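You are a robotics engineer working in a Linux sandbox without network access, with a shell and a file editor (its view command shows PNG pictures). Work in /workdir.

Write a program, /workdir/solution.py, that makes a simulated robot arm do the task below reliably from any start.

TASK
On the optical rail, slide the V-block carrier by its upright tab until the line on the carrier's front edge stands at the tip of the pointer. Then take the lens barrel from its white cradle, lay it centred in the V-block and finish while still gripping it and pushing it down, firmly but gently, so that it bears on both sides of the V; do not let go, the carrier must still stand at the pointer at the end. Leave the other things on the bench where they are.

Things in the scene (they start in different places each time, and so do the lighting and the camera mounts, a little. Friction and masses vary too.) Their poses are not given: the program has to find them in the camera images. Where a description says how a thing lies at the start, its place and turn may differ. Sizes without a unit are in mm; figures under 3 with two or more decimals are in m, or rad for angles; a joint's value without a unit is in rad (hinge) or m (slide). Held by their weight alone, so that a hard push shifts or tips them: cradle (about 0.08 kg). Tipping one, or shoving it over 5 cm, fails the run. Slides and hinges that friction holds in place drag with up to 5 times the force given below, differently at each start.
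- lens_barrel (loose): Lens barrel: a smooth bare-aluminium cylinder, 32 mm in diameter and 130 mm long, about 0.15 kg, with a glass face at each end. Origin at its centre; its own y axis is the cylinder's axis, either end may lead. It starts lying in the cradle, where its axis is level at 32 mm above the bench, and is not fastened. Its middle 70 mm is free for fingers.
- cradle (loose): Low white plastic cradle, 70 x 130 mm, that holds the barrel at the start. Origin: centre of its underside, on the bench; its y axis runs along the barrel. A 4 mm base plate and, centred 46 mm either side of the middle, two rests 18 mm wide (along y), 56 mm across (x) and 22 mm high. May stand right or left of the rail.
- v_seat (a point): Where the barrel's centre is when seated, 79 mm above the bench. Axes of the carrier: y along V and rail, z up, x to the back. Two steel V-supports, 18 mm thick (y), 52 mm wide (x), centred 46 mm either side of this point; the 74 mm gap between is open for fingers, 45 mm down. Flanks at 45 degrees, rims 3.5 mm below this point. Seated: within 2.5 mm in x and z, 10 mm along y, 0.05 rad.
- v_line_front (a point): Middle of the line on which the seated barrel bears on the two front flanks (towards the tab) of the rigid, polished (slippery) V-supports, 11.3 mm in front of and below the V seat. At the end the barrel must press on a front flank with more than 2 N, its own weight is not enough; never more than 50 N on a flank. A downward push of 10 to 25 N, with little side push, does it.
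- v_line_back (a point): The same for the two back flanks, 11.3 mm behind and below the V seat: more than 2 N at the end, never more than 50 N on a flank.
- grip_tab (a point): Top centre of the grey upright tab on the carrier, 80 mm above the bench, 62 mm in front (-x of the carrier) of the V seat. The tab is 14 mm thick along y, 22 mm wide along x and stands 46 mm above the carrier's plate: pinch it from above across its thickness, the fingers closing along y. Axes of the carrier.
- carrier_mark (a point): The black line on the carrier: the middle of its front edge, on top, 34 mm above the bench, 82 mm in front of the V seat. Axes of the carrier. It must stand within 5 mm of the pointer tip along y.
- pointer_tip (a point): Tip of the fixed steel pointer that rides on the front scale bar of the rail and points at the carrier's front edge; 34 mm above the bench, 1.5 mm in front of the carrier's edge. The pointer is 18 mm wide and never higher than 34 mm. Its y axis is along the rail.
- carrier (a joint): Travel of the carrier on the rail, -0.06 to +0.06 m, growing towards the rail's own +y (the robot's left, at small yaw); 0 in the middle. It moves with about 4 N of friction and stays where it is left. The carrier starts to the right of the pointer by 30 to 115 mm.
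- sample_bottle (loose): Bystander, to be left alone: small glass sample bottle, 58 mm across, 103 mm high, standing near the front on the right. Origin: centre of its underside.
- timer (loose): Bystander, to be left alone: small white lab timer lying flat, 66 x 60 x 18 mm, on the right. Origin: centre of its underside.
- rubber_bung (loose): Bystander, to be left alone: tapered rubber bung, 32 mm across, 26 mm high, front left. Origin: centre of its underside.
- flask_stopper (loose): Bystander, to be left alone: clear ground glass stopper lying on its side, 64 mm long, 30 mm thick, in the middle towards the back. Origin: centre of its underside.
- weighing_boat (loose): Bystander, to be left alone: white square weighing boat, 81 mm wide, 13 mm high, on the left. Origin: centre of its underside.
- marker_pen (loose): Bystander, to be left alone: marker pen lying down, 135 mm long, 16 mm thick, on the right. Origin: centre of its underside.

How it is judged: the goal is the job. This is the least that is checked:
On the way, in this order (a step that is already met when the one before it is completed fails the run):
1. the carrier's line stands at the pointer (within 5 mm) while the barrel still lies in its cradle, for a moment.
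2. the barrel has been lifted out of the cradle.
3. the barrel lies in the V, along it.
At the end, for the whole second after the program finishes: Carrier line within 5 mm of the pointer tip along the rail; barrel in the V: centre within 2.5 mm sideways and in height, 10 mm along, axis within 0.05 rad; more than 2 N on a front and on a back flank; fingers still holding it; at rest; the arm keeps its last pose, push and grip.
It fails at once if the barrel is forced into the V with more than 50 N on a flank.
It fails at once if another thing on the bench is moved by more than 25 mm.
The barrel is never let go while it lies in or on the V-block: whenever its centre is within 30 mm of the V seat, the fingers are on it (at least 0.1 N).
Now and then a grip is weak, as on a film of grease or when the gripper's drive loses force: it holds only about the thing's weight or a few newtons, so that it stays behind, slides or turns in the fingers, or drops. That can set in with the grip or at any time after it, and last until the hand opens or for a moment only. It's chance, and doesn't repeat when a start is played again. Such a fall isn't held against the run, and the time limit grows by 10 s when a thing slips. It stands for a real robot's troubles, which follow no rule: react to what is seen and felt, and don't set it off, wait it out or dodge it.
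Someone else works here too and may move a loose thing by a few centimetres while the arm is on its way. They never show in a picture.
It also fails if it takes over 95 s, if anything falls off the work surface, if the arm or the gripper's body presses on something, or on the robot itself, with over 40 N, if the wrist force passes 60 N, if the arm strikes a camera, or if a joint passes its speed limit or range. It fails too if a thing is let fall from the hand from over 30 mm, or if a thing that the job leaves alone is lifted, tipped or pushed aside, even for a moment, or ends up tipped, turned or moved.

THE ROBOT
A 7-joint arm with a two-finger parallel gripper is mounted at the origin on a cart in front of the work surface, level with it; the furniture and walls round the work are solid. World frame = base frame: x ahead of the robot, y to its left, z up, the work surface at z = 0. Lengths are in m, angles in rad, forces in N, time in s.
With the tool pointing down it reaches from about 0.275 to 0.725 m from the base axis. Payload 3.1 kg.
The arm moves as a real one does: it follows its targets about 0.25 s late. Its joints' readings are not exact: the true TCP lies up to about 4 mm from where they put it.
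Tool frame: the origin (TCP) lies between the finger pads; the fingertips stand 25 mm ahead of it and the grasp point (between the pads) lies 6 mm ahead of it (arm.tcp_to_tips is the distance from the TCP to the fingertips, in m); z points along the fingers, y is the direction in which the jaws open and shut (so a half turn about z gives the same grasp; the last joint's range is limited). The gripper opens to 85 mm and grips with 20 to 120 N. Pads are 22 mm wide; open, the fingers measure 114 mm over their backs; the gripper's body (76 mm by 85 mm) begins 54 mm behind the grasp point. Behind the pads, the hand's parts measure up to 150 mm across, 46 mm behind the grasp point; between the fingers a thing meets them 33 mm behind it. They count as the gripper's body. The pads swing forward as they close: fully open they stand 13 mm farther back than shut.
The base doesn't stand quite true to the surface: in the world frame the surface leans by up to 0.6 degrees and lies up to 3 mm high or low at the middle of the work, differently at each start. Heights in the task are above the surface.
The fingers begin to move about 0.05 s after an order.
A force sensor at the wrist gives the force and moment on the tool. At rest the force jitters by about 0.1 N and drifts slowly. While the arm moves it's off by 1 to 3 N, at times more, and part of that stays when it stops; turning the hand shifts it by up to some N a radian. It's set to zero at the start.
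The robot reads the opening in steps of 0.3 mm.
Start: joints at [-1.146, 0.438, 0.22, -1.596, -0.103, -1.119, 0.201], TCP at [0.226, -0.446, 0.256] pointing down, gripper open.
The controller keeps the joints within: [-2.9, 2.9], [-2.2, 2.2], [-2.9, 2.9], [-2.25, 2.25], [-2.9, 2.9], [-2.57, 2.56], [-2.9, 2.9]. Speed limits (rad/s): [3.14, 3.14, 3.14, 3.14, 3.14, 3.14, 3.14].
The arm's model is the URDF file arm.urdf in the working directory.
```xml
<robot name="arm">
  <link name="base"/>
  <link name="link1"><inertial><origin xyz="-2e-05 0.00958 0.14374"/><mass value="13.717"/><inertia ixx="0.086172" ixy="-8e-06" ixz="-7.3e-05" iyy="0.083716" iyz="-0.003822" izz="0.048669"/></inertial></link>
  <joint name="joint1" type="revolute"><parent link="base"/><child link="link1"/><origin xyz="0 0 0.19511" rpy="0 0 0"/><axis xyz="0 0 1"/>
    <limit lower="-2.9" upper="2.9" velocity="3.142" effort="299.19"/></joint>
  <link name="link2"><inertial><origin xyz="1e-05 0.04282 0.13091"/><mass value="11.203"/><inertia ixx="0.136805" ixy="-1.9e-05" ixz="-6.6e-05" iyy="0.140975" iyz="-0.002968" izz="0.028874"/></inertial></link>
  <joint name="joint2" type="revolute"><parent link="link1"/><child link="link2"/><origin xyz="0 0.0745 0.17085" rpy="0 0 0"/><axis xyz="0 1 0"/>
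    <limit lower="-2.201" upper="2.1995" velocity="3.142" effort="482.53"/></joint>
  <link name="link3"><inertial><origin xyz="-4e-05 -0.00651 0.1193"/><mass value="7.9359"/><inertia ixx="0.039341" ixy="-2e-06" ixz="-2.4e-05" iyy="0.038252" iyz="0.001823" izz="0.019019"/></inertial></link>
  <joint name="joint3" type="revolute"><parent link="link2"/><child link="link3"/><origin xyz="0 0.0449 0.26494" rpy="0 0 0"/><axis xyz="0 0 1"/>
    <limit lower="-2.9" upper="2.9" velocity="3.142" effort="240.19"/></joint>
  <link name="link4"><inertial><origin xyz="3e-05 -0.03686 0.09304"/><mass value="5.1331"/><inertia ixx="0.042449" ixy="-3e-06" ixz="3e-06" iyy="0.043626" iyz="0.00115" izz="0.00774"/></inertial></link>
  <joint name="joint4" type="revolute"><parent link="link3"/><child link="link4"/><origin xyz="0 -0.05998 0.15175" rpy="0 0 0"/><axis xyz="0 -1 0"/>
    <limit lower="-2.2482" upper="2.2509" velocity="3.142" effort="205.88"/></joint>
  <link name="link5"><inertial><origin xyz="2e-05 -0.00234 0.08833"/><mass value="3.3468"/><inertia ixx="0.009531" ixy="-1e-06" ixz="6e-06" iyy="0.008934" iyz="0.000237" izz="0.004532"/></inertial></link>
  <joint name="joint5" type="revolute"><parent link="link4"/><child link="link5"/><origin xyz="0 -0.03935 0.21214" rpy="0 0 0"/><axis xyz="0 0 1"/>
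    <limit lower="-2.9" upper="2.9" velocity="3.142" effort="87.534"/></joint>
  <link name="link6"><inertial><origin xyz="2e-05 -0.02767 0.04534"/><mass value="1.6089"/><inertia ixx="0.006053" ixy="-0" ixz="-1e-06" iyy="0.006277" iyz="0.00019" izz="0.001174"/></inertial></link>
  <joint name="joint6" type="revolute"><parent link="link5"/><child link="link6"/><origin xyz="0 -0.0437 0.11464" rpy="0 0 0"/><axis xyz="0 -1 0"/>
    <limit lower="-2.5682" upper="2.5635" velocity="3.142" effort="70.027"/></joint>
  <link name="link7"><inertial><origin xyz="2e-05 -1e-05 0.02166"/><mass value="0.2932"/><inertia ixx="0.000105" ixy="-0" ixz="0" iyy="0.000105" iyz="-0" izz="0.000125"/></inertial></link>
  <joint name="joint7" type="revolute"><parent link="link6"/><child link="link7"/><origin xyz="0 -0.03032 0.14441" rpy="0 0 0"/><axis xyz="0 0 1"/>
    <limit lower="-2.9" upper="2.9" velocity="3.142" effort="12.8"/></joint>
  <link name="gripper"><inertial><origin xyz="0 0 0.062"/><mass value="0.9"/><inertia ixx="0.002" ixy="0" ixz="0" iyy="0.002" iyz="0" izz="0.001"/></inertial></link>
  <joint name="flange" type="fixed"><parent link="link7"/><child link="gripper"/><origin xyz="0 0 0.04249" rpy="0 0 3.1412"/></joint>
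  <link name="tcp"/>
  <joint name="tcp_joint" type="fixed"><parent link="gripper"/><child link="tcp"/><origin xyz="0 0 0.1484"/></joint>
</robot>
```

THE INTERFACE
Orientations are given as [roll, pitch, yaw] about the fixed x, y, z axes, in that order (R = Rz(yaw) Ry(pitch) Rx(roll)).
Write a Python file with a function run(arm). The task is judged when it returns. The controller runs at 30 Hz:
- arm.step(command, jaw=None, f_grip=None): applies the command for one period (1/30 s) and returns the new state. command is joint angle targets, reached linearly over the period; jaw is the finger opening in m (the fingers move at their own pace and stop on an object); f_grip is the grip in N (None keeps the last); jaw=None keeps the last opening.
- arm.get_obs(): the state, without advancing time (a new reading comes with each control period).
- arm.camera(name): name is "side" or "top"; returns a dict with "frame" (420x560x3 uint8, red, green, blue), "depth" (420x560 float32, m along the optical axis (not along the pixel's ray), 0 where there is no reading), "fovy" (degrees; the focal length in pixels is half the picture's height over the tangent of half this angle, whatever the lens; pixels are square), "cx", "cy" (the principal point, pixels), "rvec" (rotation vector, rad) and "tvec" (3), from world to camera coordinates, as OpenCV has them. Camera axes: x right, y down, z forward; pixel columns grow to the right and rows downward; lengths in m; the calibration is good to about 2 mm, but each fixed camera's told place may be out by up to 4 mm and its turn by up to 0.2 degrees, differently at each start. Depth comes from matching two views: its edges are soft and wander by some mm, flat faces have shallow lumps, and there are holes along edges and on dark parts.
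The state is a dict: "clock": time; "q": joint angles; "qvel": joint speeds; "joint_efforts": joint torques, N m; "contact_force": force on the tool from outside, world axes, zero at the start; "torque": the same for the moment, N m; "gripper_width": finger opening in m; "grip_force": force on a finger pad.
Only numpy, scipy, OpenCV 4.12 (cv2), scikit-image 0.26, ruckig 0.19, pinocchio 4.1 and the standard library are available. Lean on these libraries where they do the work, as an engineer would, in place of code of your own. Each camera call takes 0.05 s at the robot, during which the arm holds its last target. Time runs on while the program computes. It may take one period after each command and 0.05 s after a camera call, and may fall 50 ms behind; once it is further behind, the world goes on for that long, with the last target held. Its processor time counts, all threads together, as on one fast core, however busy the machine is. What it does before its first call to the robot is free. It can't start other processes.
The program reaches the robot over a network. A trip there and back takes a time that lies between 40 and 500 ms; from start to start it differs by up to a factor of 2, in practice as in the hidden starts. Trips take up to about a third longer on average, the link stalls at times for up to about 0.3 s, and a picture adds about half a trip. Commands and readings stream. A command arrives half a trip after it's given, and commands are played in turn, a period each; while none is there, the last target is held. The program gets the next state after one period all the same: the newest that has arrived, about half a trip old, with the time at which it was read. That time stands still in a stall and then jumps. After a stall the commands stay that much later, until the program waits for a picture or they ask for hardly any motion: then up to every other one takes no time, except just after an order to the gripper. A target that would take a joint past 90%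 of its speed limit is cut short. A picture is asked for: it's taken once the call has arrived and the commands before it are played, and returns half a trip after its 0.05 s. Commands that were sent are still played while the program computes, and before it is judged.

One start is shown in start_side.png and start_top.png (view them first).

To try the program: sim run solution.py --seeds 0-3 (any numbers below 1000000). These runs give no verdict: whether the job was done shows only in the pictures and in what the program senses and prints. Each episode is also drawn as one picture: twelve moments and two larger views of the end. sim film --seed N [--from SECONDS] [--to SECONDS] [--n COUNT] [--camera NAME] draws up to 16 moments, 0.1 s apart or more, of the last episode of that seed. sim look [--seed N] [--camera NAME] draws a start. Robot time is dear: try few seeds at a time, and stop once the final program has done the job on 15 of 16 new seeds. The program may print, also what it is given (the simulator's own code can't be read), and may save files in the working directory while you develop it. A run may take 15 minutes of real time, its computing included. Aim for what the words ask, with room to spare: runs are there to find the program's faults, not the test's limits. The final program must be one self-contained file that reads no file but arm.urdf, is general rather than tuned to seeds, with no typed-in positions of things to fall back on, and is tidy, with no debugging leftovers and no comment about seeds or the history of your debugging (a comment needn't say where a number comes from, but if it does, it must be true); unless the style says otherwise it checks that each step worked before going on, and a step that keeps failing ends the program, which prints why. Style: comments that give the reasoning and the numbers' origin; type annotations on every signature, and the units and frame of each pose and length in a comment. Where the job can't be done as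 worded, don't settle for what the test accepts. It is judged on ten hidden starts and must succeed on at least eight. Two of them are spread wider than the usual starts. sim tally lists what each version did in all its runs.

View /workdir/start_side.png

View /workdir/start_top.png

```bash
cd /workdir; ls -la; sim --help; nproc; python -V
```

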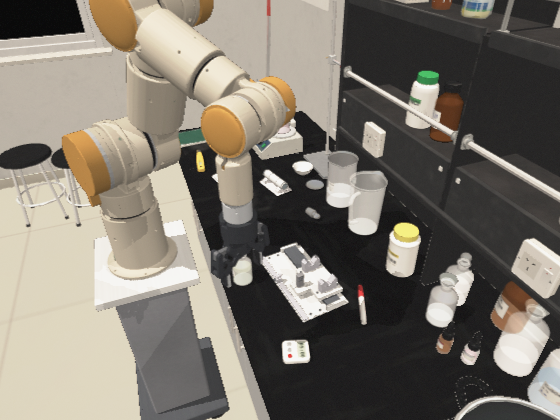

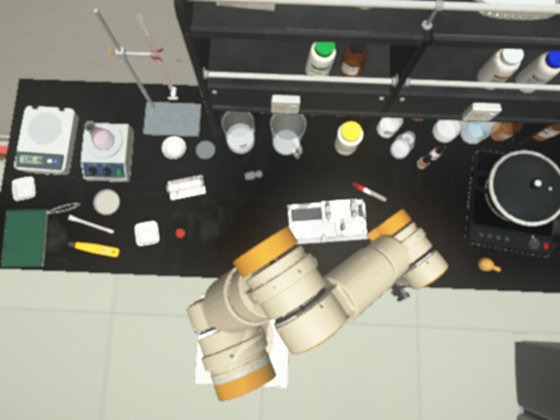

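```text
total 644
drwxr-xr-x  3 agent agent   4096 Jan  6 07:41 .
drwxr-xr-x 23 root  root    4096 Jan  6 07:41 ..
-rw-r--r--  1 agent agent   3505 Jan  1  1970 arm.urdf
drwxr-xr-x  2 agent agent   4096 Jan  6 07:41 pics
-rw-r--r--  1 agent agent 340689 Jan  1  1970 start_side.png
-rw-r--r--  1 agent agent 295052 Jan  1  1970 start_top.png
usage: sim [-h] {run,look,film,tally} ...

positional arguments:
  {run,look,film,tally}

options:
  -h, --help            show this help message and exit
4
Python 3.13.15
```

```bash
cd /workdir; for c in run look film tally; do sim $c --help; done; ls pics; python -c "
import cv2
for n,b in (('side',(240,150,380,330)),('top',(150,150,390,270))):
    im=cv2.imread(f'start_{n}.png'); print(im.shape)
    cv2.imwrite(f'/tmp/{n}.png',cv2.resize(im[b[1]:b[3],b[0]:b[2]],None,fx=6,fy=6,interpolation=cv2.INTER_CUBIC))
"; pip list 2>/dev/null
```

View /tmp/side.png

View /tmp/top.png

```text
usage: sim run [-h] [--seeds SEEDS] [--film] program

positional arguments:
  program

options:
  -h, --help     show this help message and exit
  --seeds SEEDS
  --film
usage: sim look [-h] [--seed SEED] [--camera CAMERA]

options:
  -h, --help       show this help message and exit
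  --seed SEED
  --camera CAMERA
usage: sim film [-h] [--seed SEED] [--from START] [--to STOP] [--n N]
                [--camera CAMERA]

options:
  -h, --help       show this help message and exit
  --seed SEED
  --from START
  --to STOP
  --n N
  --camera CAMERA
usage: sim tally [-h] [program]

positional arguments:
  program

options:
  -h, --help  show this help message and exit
(420, 560, 3)
(420, 560, 3)
```

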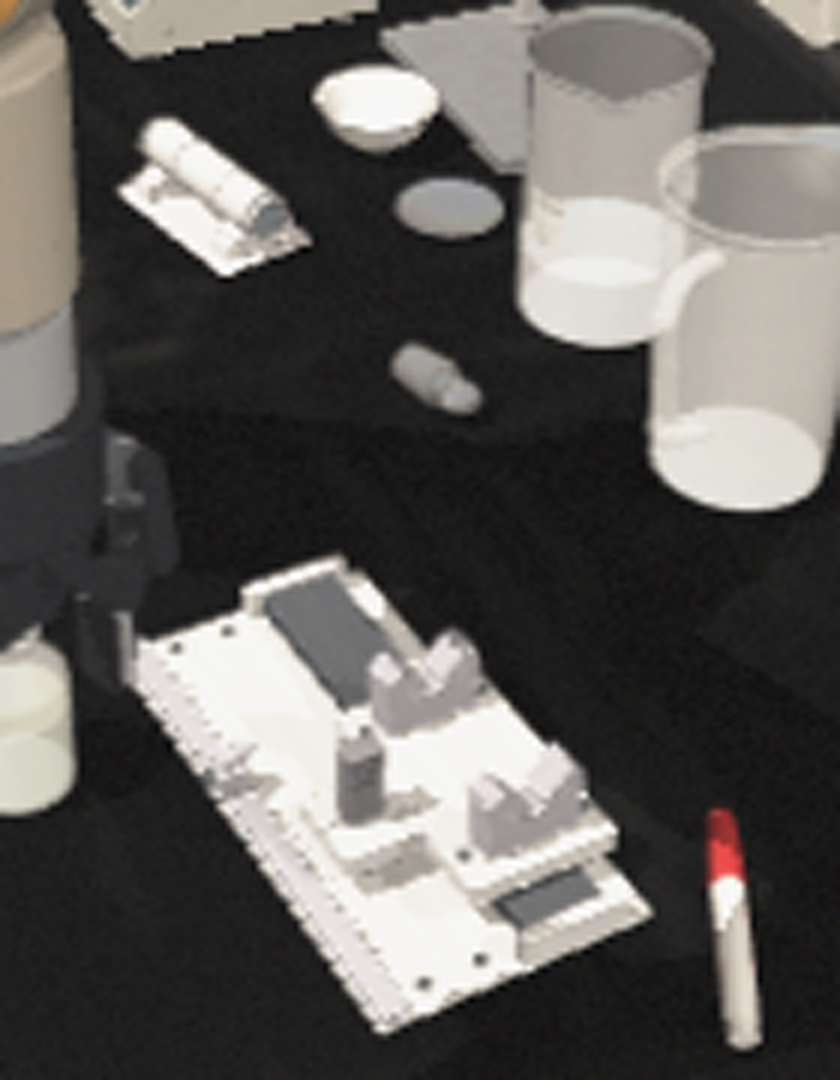

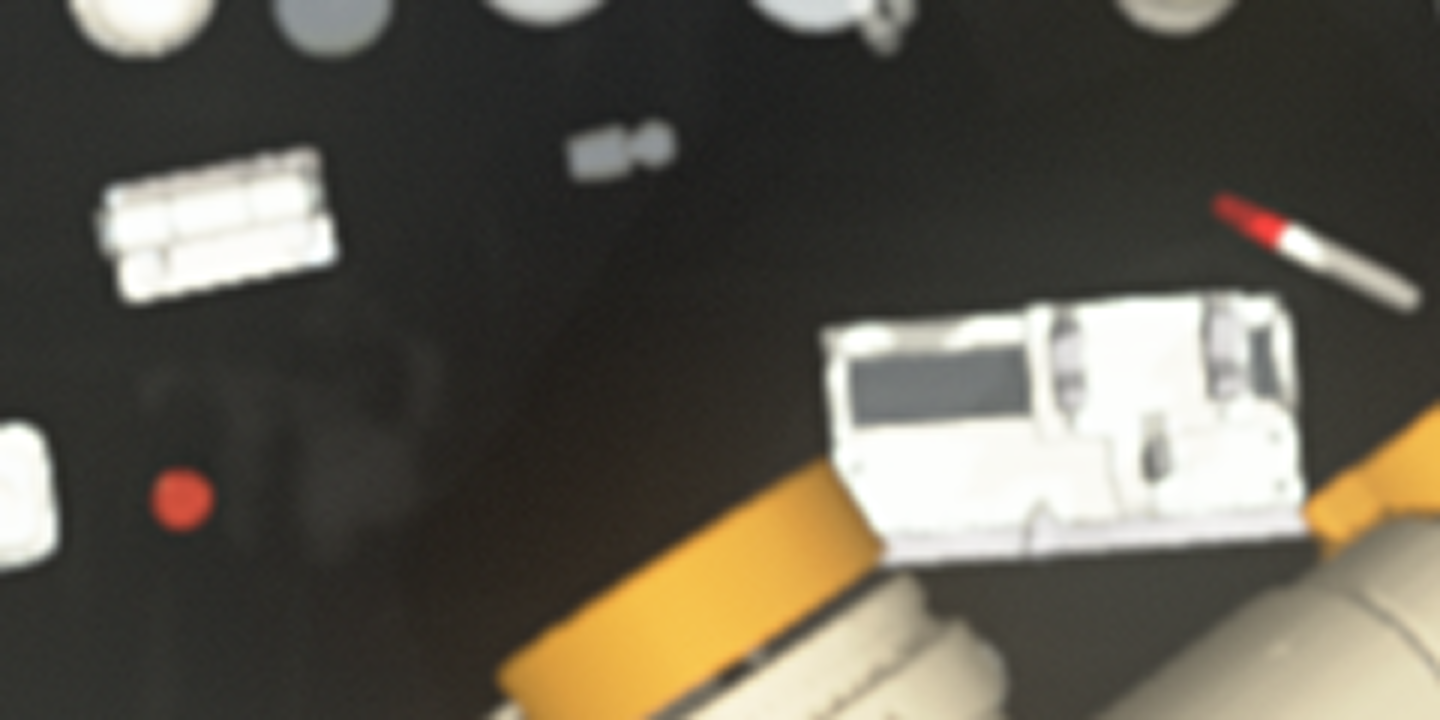

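```bash
cd /workdir; mkdir -p dev data; cat > dev/probe0.py <<'E'
import pickle, numpy as np, time
def run(arm):
    print([a for a in dir(arm) if not a.startswith('_')], arm.tcp_to_tips)
    o=arm.get_obs(); print(o)
    d={n:arm.camera(n) for n in('side','top')}
    print(arm.get_obs()['clock'])
    for n in d: print({k:v for k,v in d[n].items() if k not in('frame','depth')})
    pickle.dump(d,open('data/p0.pkl','wb'))
E
sim run dev/probe0.py --seeds 0; ls data pics
cat > dev/kin.py <<'E'
import pinocchio as pin, numpy as np
m=pin.buildModelFromUrdf('/workdir/arm.urdf'); d=m.createData()
q=np.array([-1.146, 0.438, 0.22, -1.596, -0.103, -1.119, 0.201])
pin.framesForwardKinematics(m,d,q)
for i in range(1,8): print(i,d.oMi[i].translation.round(3))
print(d.oMf[m.getFrameId('tcp')])
E
python dev/kin.py
```

```text
seed 0: ran (1.56 s)
  peaks (forces smoothed over 0.04 s; joint_speed as a share of its limit): {'wrist_N': 0.24, 'joint_speed': 0.0}
  printed:
    ['Unreachable', 'camera', 'get_obs', 'step', 'tcp_to_tips'] 0.025
    {'clock': 0.0, 'q': array([-1.14556841,  0.4379678 ,  0.22060865, -1.6016693 , -0.10168993,
           -1.11938623,  0.20130466]), 'qvel': array([-0.00694908, -0.00248789, -0.00604988,  0.00015944,  0.00069399,
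            0.00518626,  0.0003882 ]), 'joint_efforts': array([-5.99016489e-01, -8.77458646e+01, -3.32658631e+00,  2.09595105e+01,
           -1.84747598e+00, -9.90518434e-02,  5.77689956e-03]), 'contact_force': array([0., 0., 0.]), 'torque': array([-0.0032534 , -0.00210442, -0.00489363]), 'grip_force': 0.0, 'gripper_width': 0.085386}
    0.2333
    {'fovy': 54.73226713705314, 'cx': 285.2107048270306, 'cy': 212.4021200528823, 'rvec': array([ 2.15917384, -0.45578288,  0.20408855]), 'tvec': array([-0.45086006,  0.13088882,  1.28195448])}
    {'fovy': 49.07717747860826, 'cx': 266.12215870871415, 'cy': 202.92129823550323, 'rvec': array([ 2.11982678, -2.11205672,  0.20583482]), 'tvec': array([-0.06260139,  0.47783748,  1.61303535])}
1 run
data:
p0.pkl

pics:
1 [0.    0.    0.195]
2 [0.068 0.031 0.366]
3 [ 0.155 -0.053  0.606]
4 [ 0.133 -0.147  0.738]
5 [ 0.22  -0.319  0.642]
6 [ 0.25  -0.427  0.591]
7 [ 0.226 -0.446  0.447]
  R =
     0.45208    -0.891977  3.44032e-05
   -0.891977     -0.45208  4.82342e-05
-2.74708e-05 -5.24926e-05           -1
  p =  0.225876 -0.446067  0.256146
```

```bash
cd /workdir; cat > dev/util.py <<'E'
import numpy as np, cv2, pickle
def cloud(c):
    D=c['depth'];h,w=D.shape;f=h/2/np.tan(np.radians(c['fovy'])/2)
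    u,v=np.meshgrid(np.arange(w),np.arange(h))
    P=np.stack([(u-c['cx'])/f*D,(v-c['cy'])/f*D,D],-1)
    R=cv2.Rodrigues(np.array(c['rvec']))[0]
    W=(P-c['tvec'])@R
    W[D==0]=np.nan
    return W
def hmap(W,lo=-.01,hi=.1):
    z=W[...,2];im=cv2.applyColorMap((np.clip((np.nan_to_num(z)-lo)/(hi-lo),0,1)*255).astype(np.uint8),cv2.COLORMAP_TURBO);im[np.isnan(z)]=0
    return im
def up(im,b,s): return cv2.resize(im[b[1]:b[3],b[0]:b[2]],None,fx=s,fy=s,interpolation=cv2.INTER_NEAREST)
E
cd dev; python -c "
from util import *
d=pickle.load(open('../data/p0.pkl','rb'))
for n in d:
    c=d[n];R=cv2.Rodrigues(c['rvec'])[0];print(n,-R.T@c['tvec'],R[2])
    W=cloud(c)
    cv2.imwrite(f'/tmp/{n}.png',cv2.resize(np.hstack([c['frame'][...,::-1],hmap(W)]),None,fx=1.7,fy=1.7,interpolation=cv2.INTER_NEAREST))
"
```

View /tmp/side.png

View /tmp/top.png

```text
side [ 0.05174217 -1.06688095  0.85023629] [ 0.30798776  0.74799506 -0.58791745]
top [ 0.15223837 -0.06740564  1.67523448] [ 0.196247    0.00395075 -0.98054653]
```

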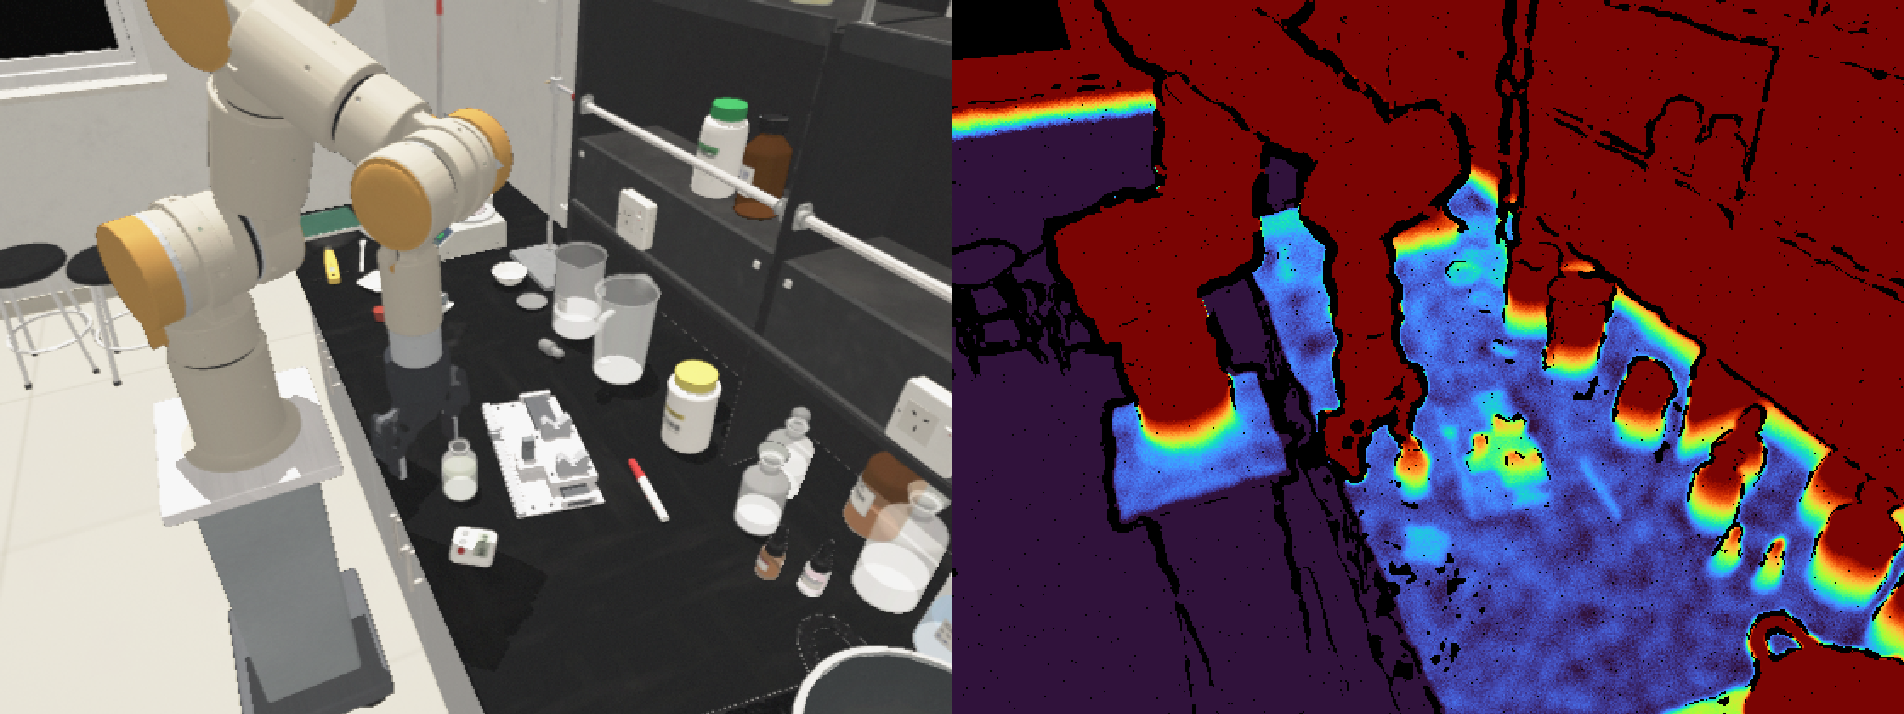

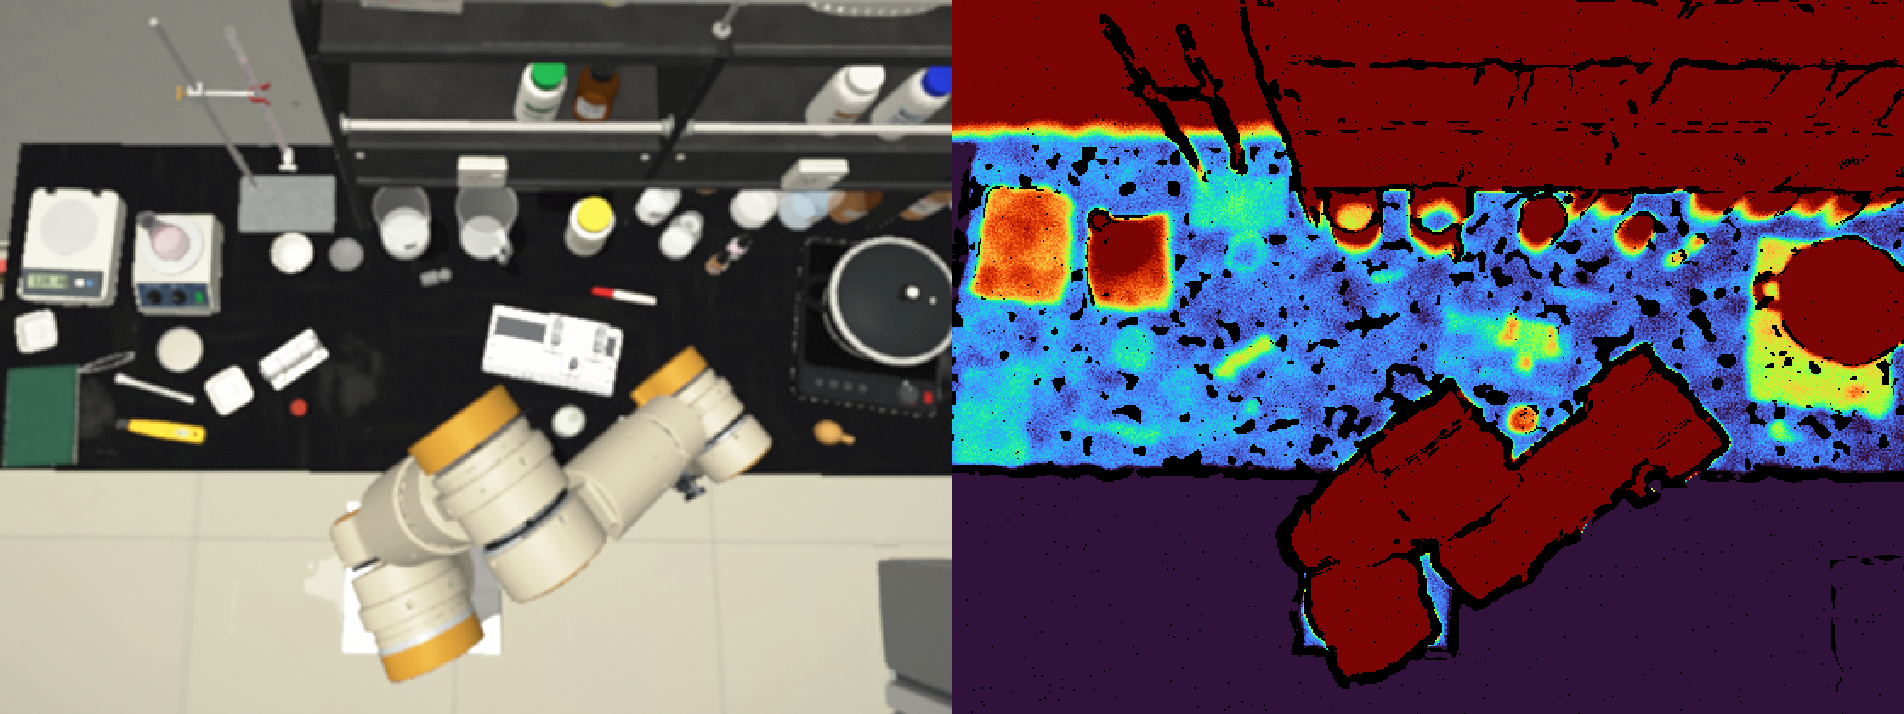

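```bash
cd /workdir; for s in 1 2 3 4 5 6; do sim look --seed $s; done; sim look --seed 1 --camera foo; ls -la pics; file pics/*
```

```text
picture: /workdir/pics/look_1.png
picture: /workdir/pics/look_2.png
picture: /workdir/pics/look_3.png
picture: /workdir/pics/look_4.png
picture: /workdir/pics/look_5.png
picture: /workdir/pics/look_6.png
total 1976
drwxr-xr-x 2 agent agent   4096 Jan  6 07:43 .
drwxr-xr-x 5 agent agent   4096 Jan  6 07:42 ..
-rw-r--r-- 1 agent agent 333515 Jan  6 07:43 look_1.png
-rw-r--r-- 1 agent agent 331741 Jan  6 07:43 look_2.png
-rw-r--r-- 1 agent agent 329212 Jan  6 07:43 look_3.png
-rw-r--r-- 1 agent agent 329137 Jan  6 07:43 look_4.png
-rw-r--r-- 1 agent agent 343548 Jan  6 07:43 look_5.png
-rw-r--r-- 1 agent agent 336967 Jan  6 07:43 look_6.png
refused: cameras: side, top
bash: file: command not found
```

```bash
cd /workdir; for s in 1 2 3 4 5 6 7 8 9 10 11 12; do sim look --seed $s --camera top >/dev/null; ls pics | head -0; cp $(ls -t pics/*.png | head -1) /tmp/t$s.png;  sim look --seed $s --camera side >/dev/null; cp $(ls -t pics/*.png | head -1) /tmp/s$s.png; done; python -c "
import cv2,numpy as np
for p in 'ts':
    ims=[cv2.imread(f'/tmp/{p}{s}.png') for s in range(1,13)];print(ims[0].shape)
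    cv2.imwrite(f'/tmp/{p}all.png',np.vstack([np.hstack(ims[i:i+3]) for i in range(0,12,3)]))
"
```

View /tmp/tall.png

View /tmp/sall.png

```text
(420, 560, 3)
(420, 560, 3)
```

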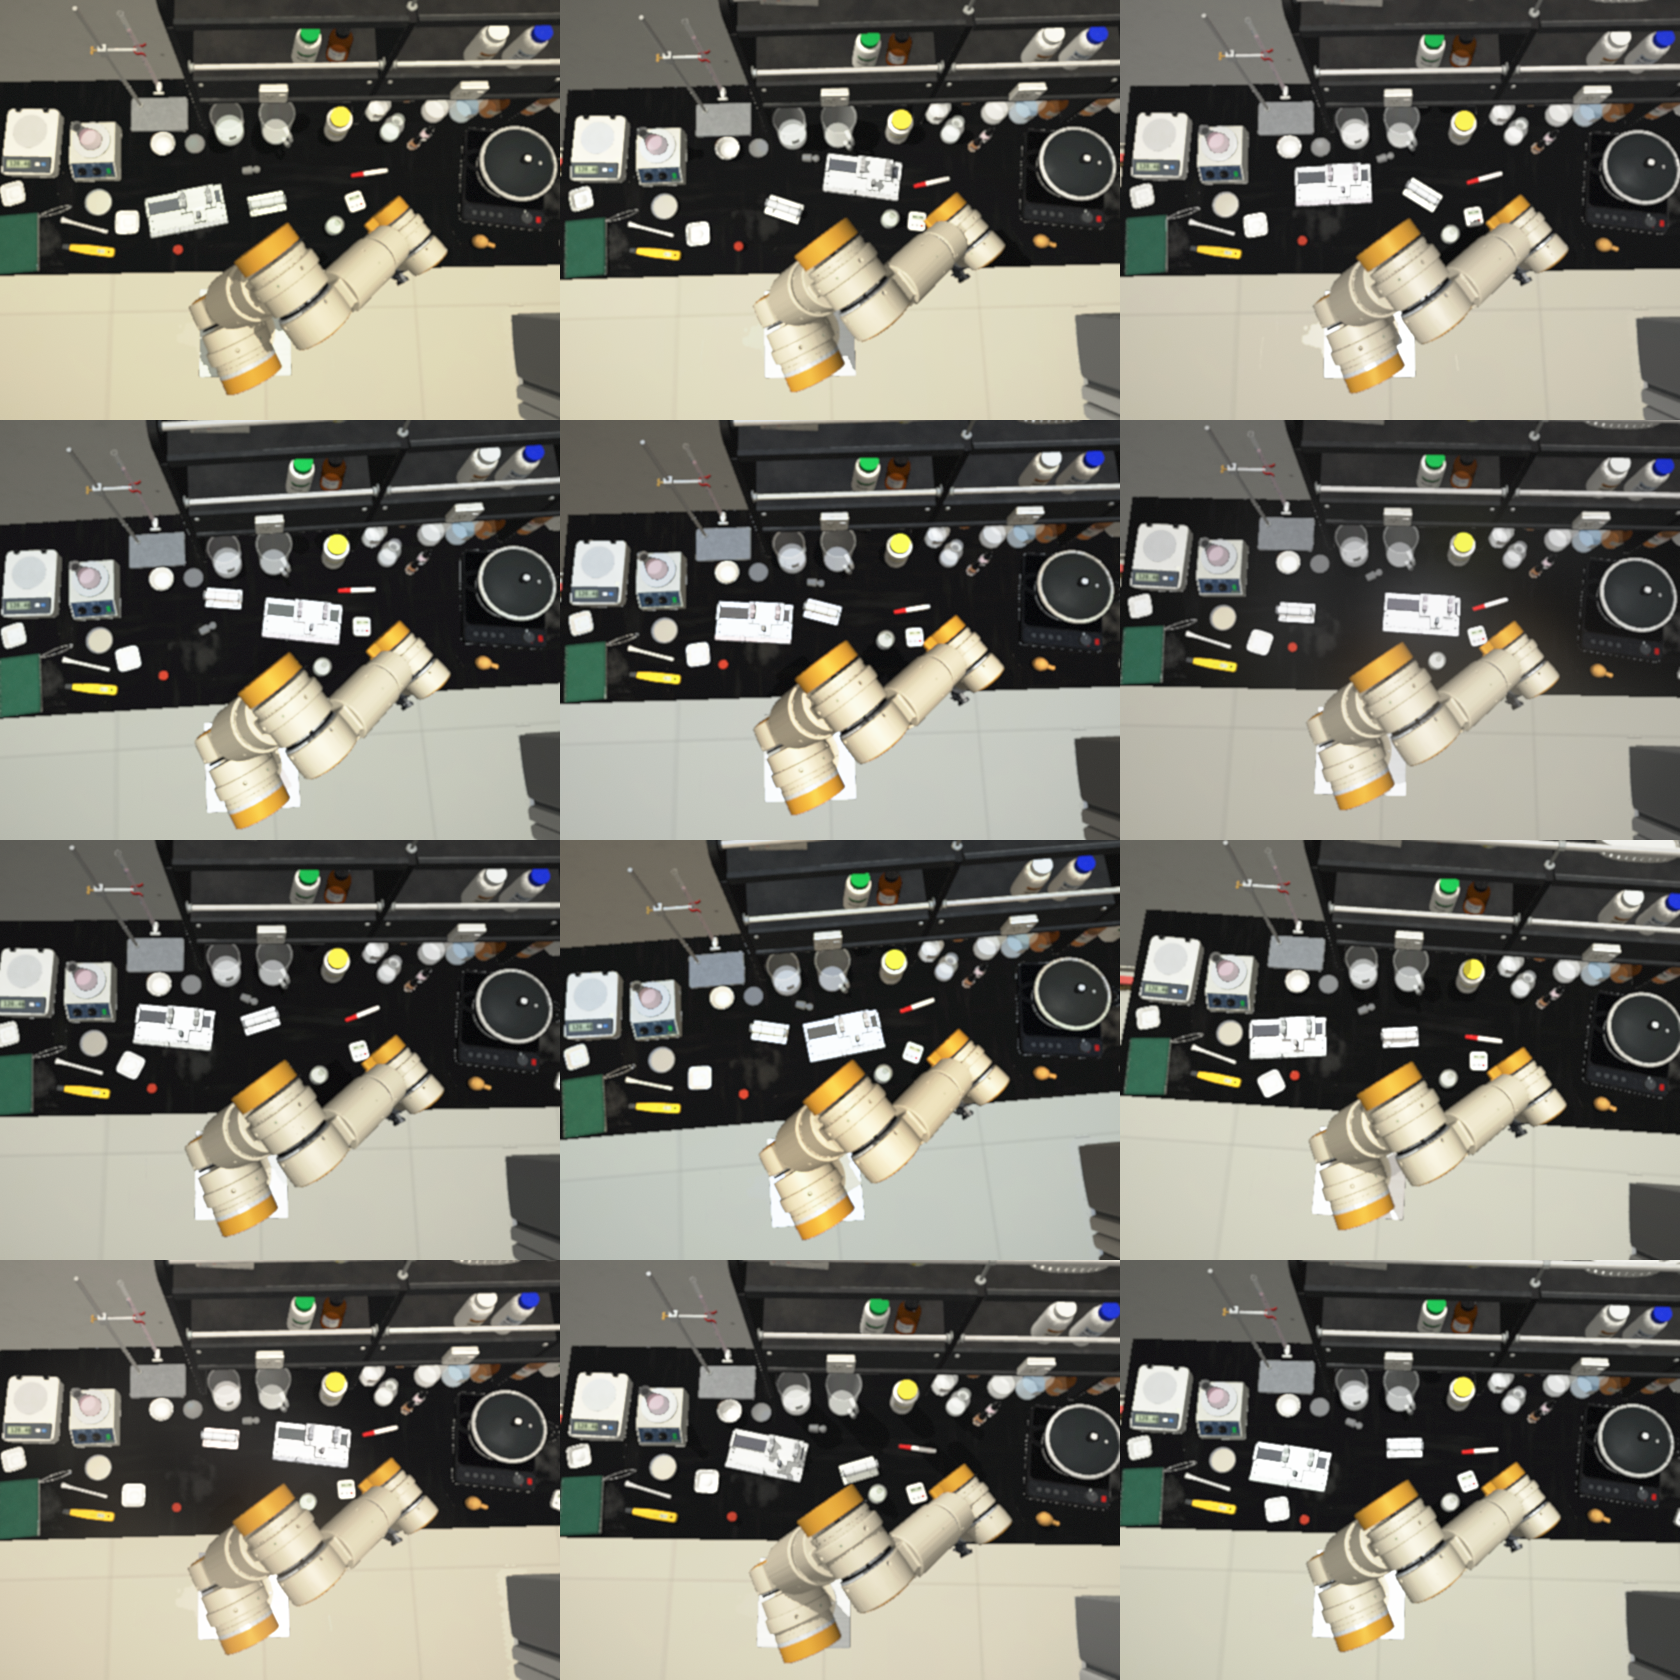

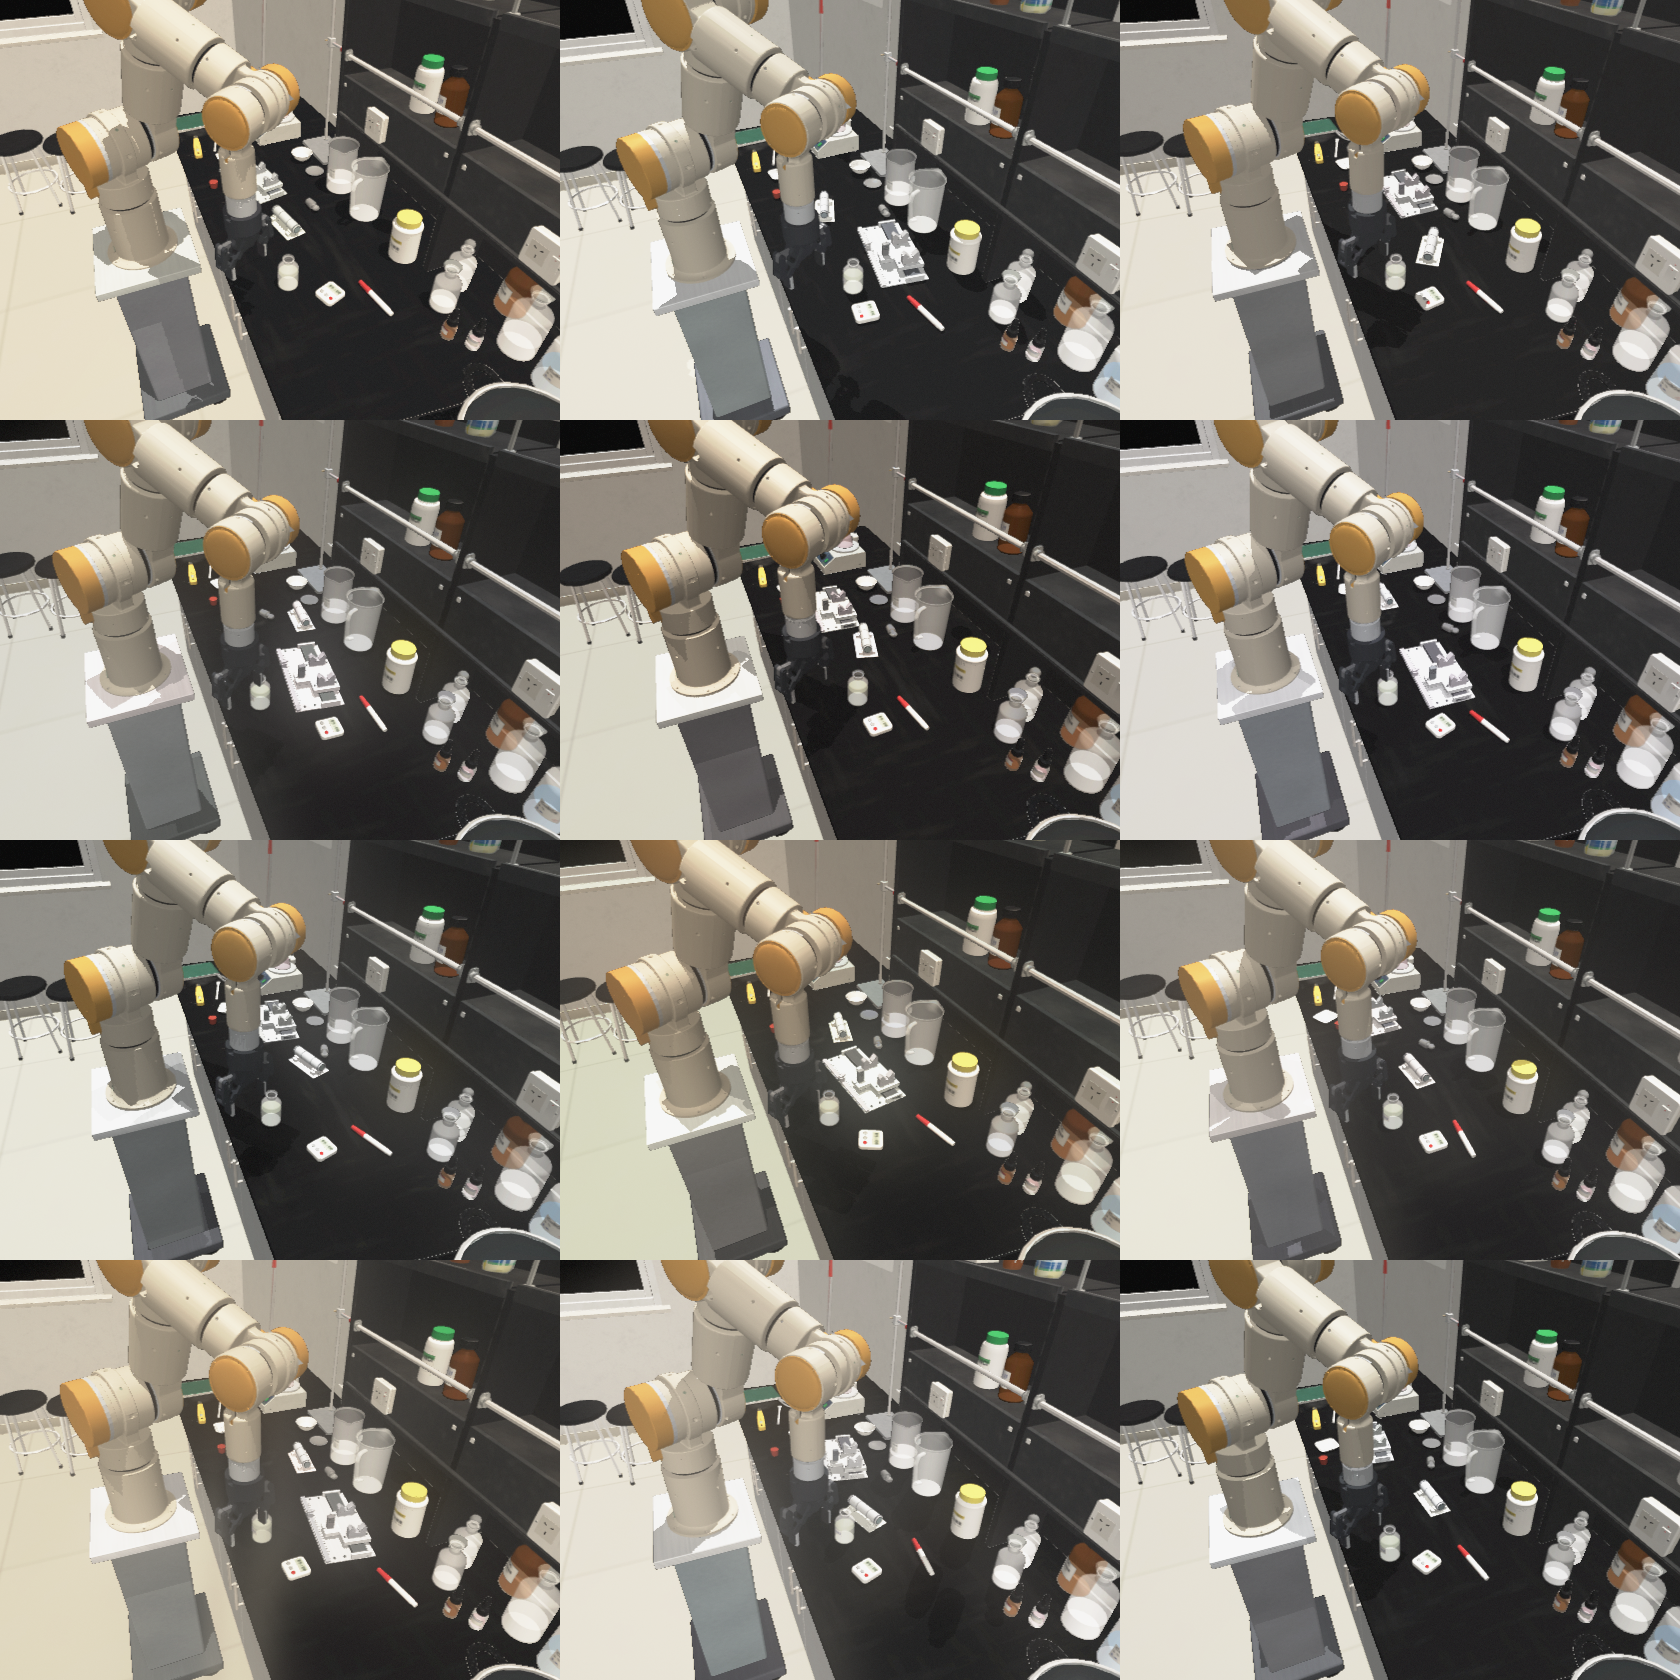

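```bash
cd /workdir; cat > dev/probe1.py <<'E'
import pickle, numpy as np, time, glob
def run(arm):
    q0=arm.get_obs()['q'].copy(); q1=q0.copy(); q1[0]=-1.75
    log=[]
    N=30
    for i in range(N+14):
        s=min(1,(i+1)/N); s=s**3*(10-15*s+6*s*s)
        q=q0+(q1-q0)*s
        o=arm.step(q); log.append((q,o))
    d={'side':[],'top':[],'log':log}
    t=[]
    for k in range(2):
        for n in('side','top'):
            d[n].append(arm.camera(n)); t.append(arm.get_obs()['clock'])
    k=len(glob.glob('data/v*.pkl'))
    print(k,t,[round(l[1]['clock'],2) for l in log[::4]])
    pickle.dump(d,open(f'data/v{k}_{time.time_ns()%100000}.pkl','wb'))
E
sim run dev/probe1.py --seeds 0-7; ls data pics
```

```text
seed 0: ran (3.28 s)
  peaks (forces smoothed over 0.04 s; joint_speed as a share of its limit): {'wrist_N': 1.72, 'joint_speed': 0.32}
  printed:
    2 [1.575, 1.7083, 1.8333, 1.9583] [0.01, 0.13, 0.27, 0.41, 0.54, 0.68, 0.81, 0.94, 1.07, 1.21, 1.34]
seed 1: ran (3.49 s)
  peaks (forces smoothed over 0.04 s; joint_speed as a share of its limit): {'wrist_N': 1.76, 'joint_speed': 0.32}
  printed:
    3 [1.6083, 1.8, 1.975, 2.15] [0.0, 0.12, 0.26, 0.39, 0.53, 0.66, 0.79, 0.93, 1.06, 1.19, 1.32]
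seed 2: ran (3.35 s)
  peaks (forces smoothed over 0.04 s; joint_speed as a share of its limit): {'wrist_N': 1.77, 'joint_speed': 0.32}
  printed:
    0 [1.6, 1.7333, 1.875, 2.0167] [0.0, 0.13, 0.27, 0.41, 0.53, 0.67, 0.8, 0.93, 1.07, 1.2, 1.34]
seed 3: ran (3.35 s)
  peaks (forces smoothed over 0.04 s; joint_speed as a share of its limit): {'wrist_N': 1.76, 'joint_speed': 0.32}
  printed:
    1 [1.5833, 1.725, 1.875, 2.0167] [0.01, 0.13, 0.27, 0.4, 0.53, 0.68, 0.8, 0.94, 1.07, 1.2, 1.33]
seed 4: ran (3.26 s)
  peaks (forces smoothed over 0.04 s; joint_speed as a share of its limit): {'wrist_N': 1.77, 'joint_speed': 0.32}
  printed:
    4 [1.5667, 1.7, 1.8083, 1.9417] [0.02, 0.15, 0.28, 0.41, 0.55, 0.68, 0.81, 0.94, 1.07, 1.22, 1.34]
seed 5: ran (3.45 s)
  peaks (forces smoothed over 0.04 s; joint_speed as a share of its limit): {'wrist_N': 1.77, 'joint_speed': 0.32}
  printed:
    6 [1.6083, 1.775, 1.9333, 2.1167] [0.0, 0.13, 0.27, 0.4, 0.53, 0.66, 0.79, 0.93, 1.07, 1.19, 1.32]
seed 6: ran (3.39 s)
  peaks (forces smoothed over 0.04 s; joint_speed as a share of its limit): {'wrist_N': 1.77, 'joint_speed': 0.32}
  printed:
    5 [1.6, 1.7583, 1.9083, 2.0583] [0.0, 0.13, 0.27, 0.4, 0.53, 0.67, 0.8, 0.93, 0.95, 1.2, 1.32]
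seed 7: ran (3.39 s)
  peaks (forces smoothed over 0.04 s; joint_speed as a share of its limit): {'wrist_N': 1.77, 'joint_speed': 0.32}
  printed:
    7 [1.65, 1.775, 1.925, 2.0667] [0.0, 0.14, 0.27, 0.41, 0.53, 0.68, 0.8, 0.93, 1.07, 1.21, 1.27]
seed 0 drawn, picture: /workdir/pics/film_9_0.png
seed 1 drawn, picture: /workdir/pics/film_9_1.png
seed 2 drawn, picture: /workdir/pics/film_9_2.png
seed 3 drawn, picture: /workdir/pics/film_9_3.png
seed 4 drawn, picture: /workdir/pics/film_9_4.png
seed 5 drawn, picture: /workdir/pics/film_9_5.png
seed 6 drawn, picture: /workdir/pics/film_9_6.png
seed 7 drawn, picture: /workdir/pics/film_9_7.png
8 run
data:
p0.pkl
v0_80993.pkl
v1_45859.pkl
v2_95442.pkl
v3_13919.pkl
v4_3424.pkl
v5_19481.pkl
v6_66082.pkl
v7_97264.pkl

pics:
film_9_0.png
film_9_1.png
film_9_2.png
film_9_3.png
film_9_4.png
film_9_5.png
film_9_6.png
film_9_7.png
look_1.png
look_10.png
look_11.png
look_12.png
look_13.png
look_14.png
look_15.png
look_16.png
look_17.png
look_18.png
look_19.png
look_2.png
look_20.png
look_21.png
look_22.png
look_23.png
look_24.png
look_25.png
look_26.png
look_27.png
look_28.png
look_29.png
look_3.png
look_30.png
look_31.png
look_4.png
look_5.png
look_6.png
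look_8.png
look_9.png
```

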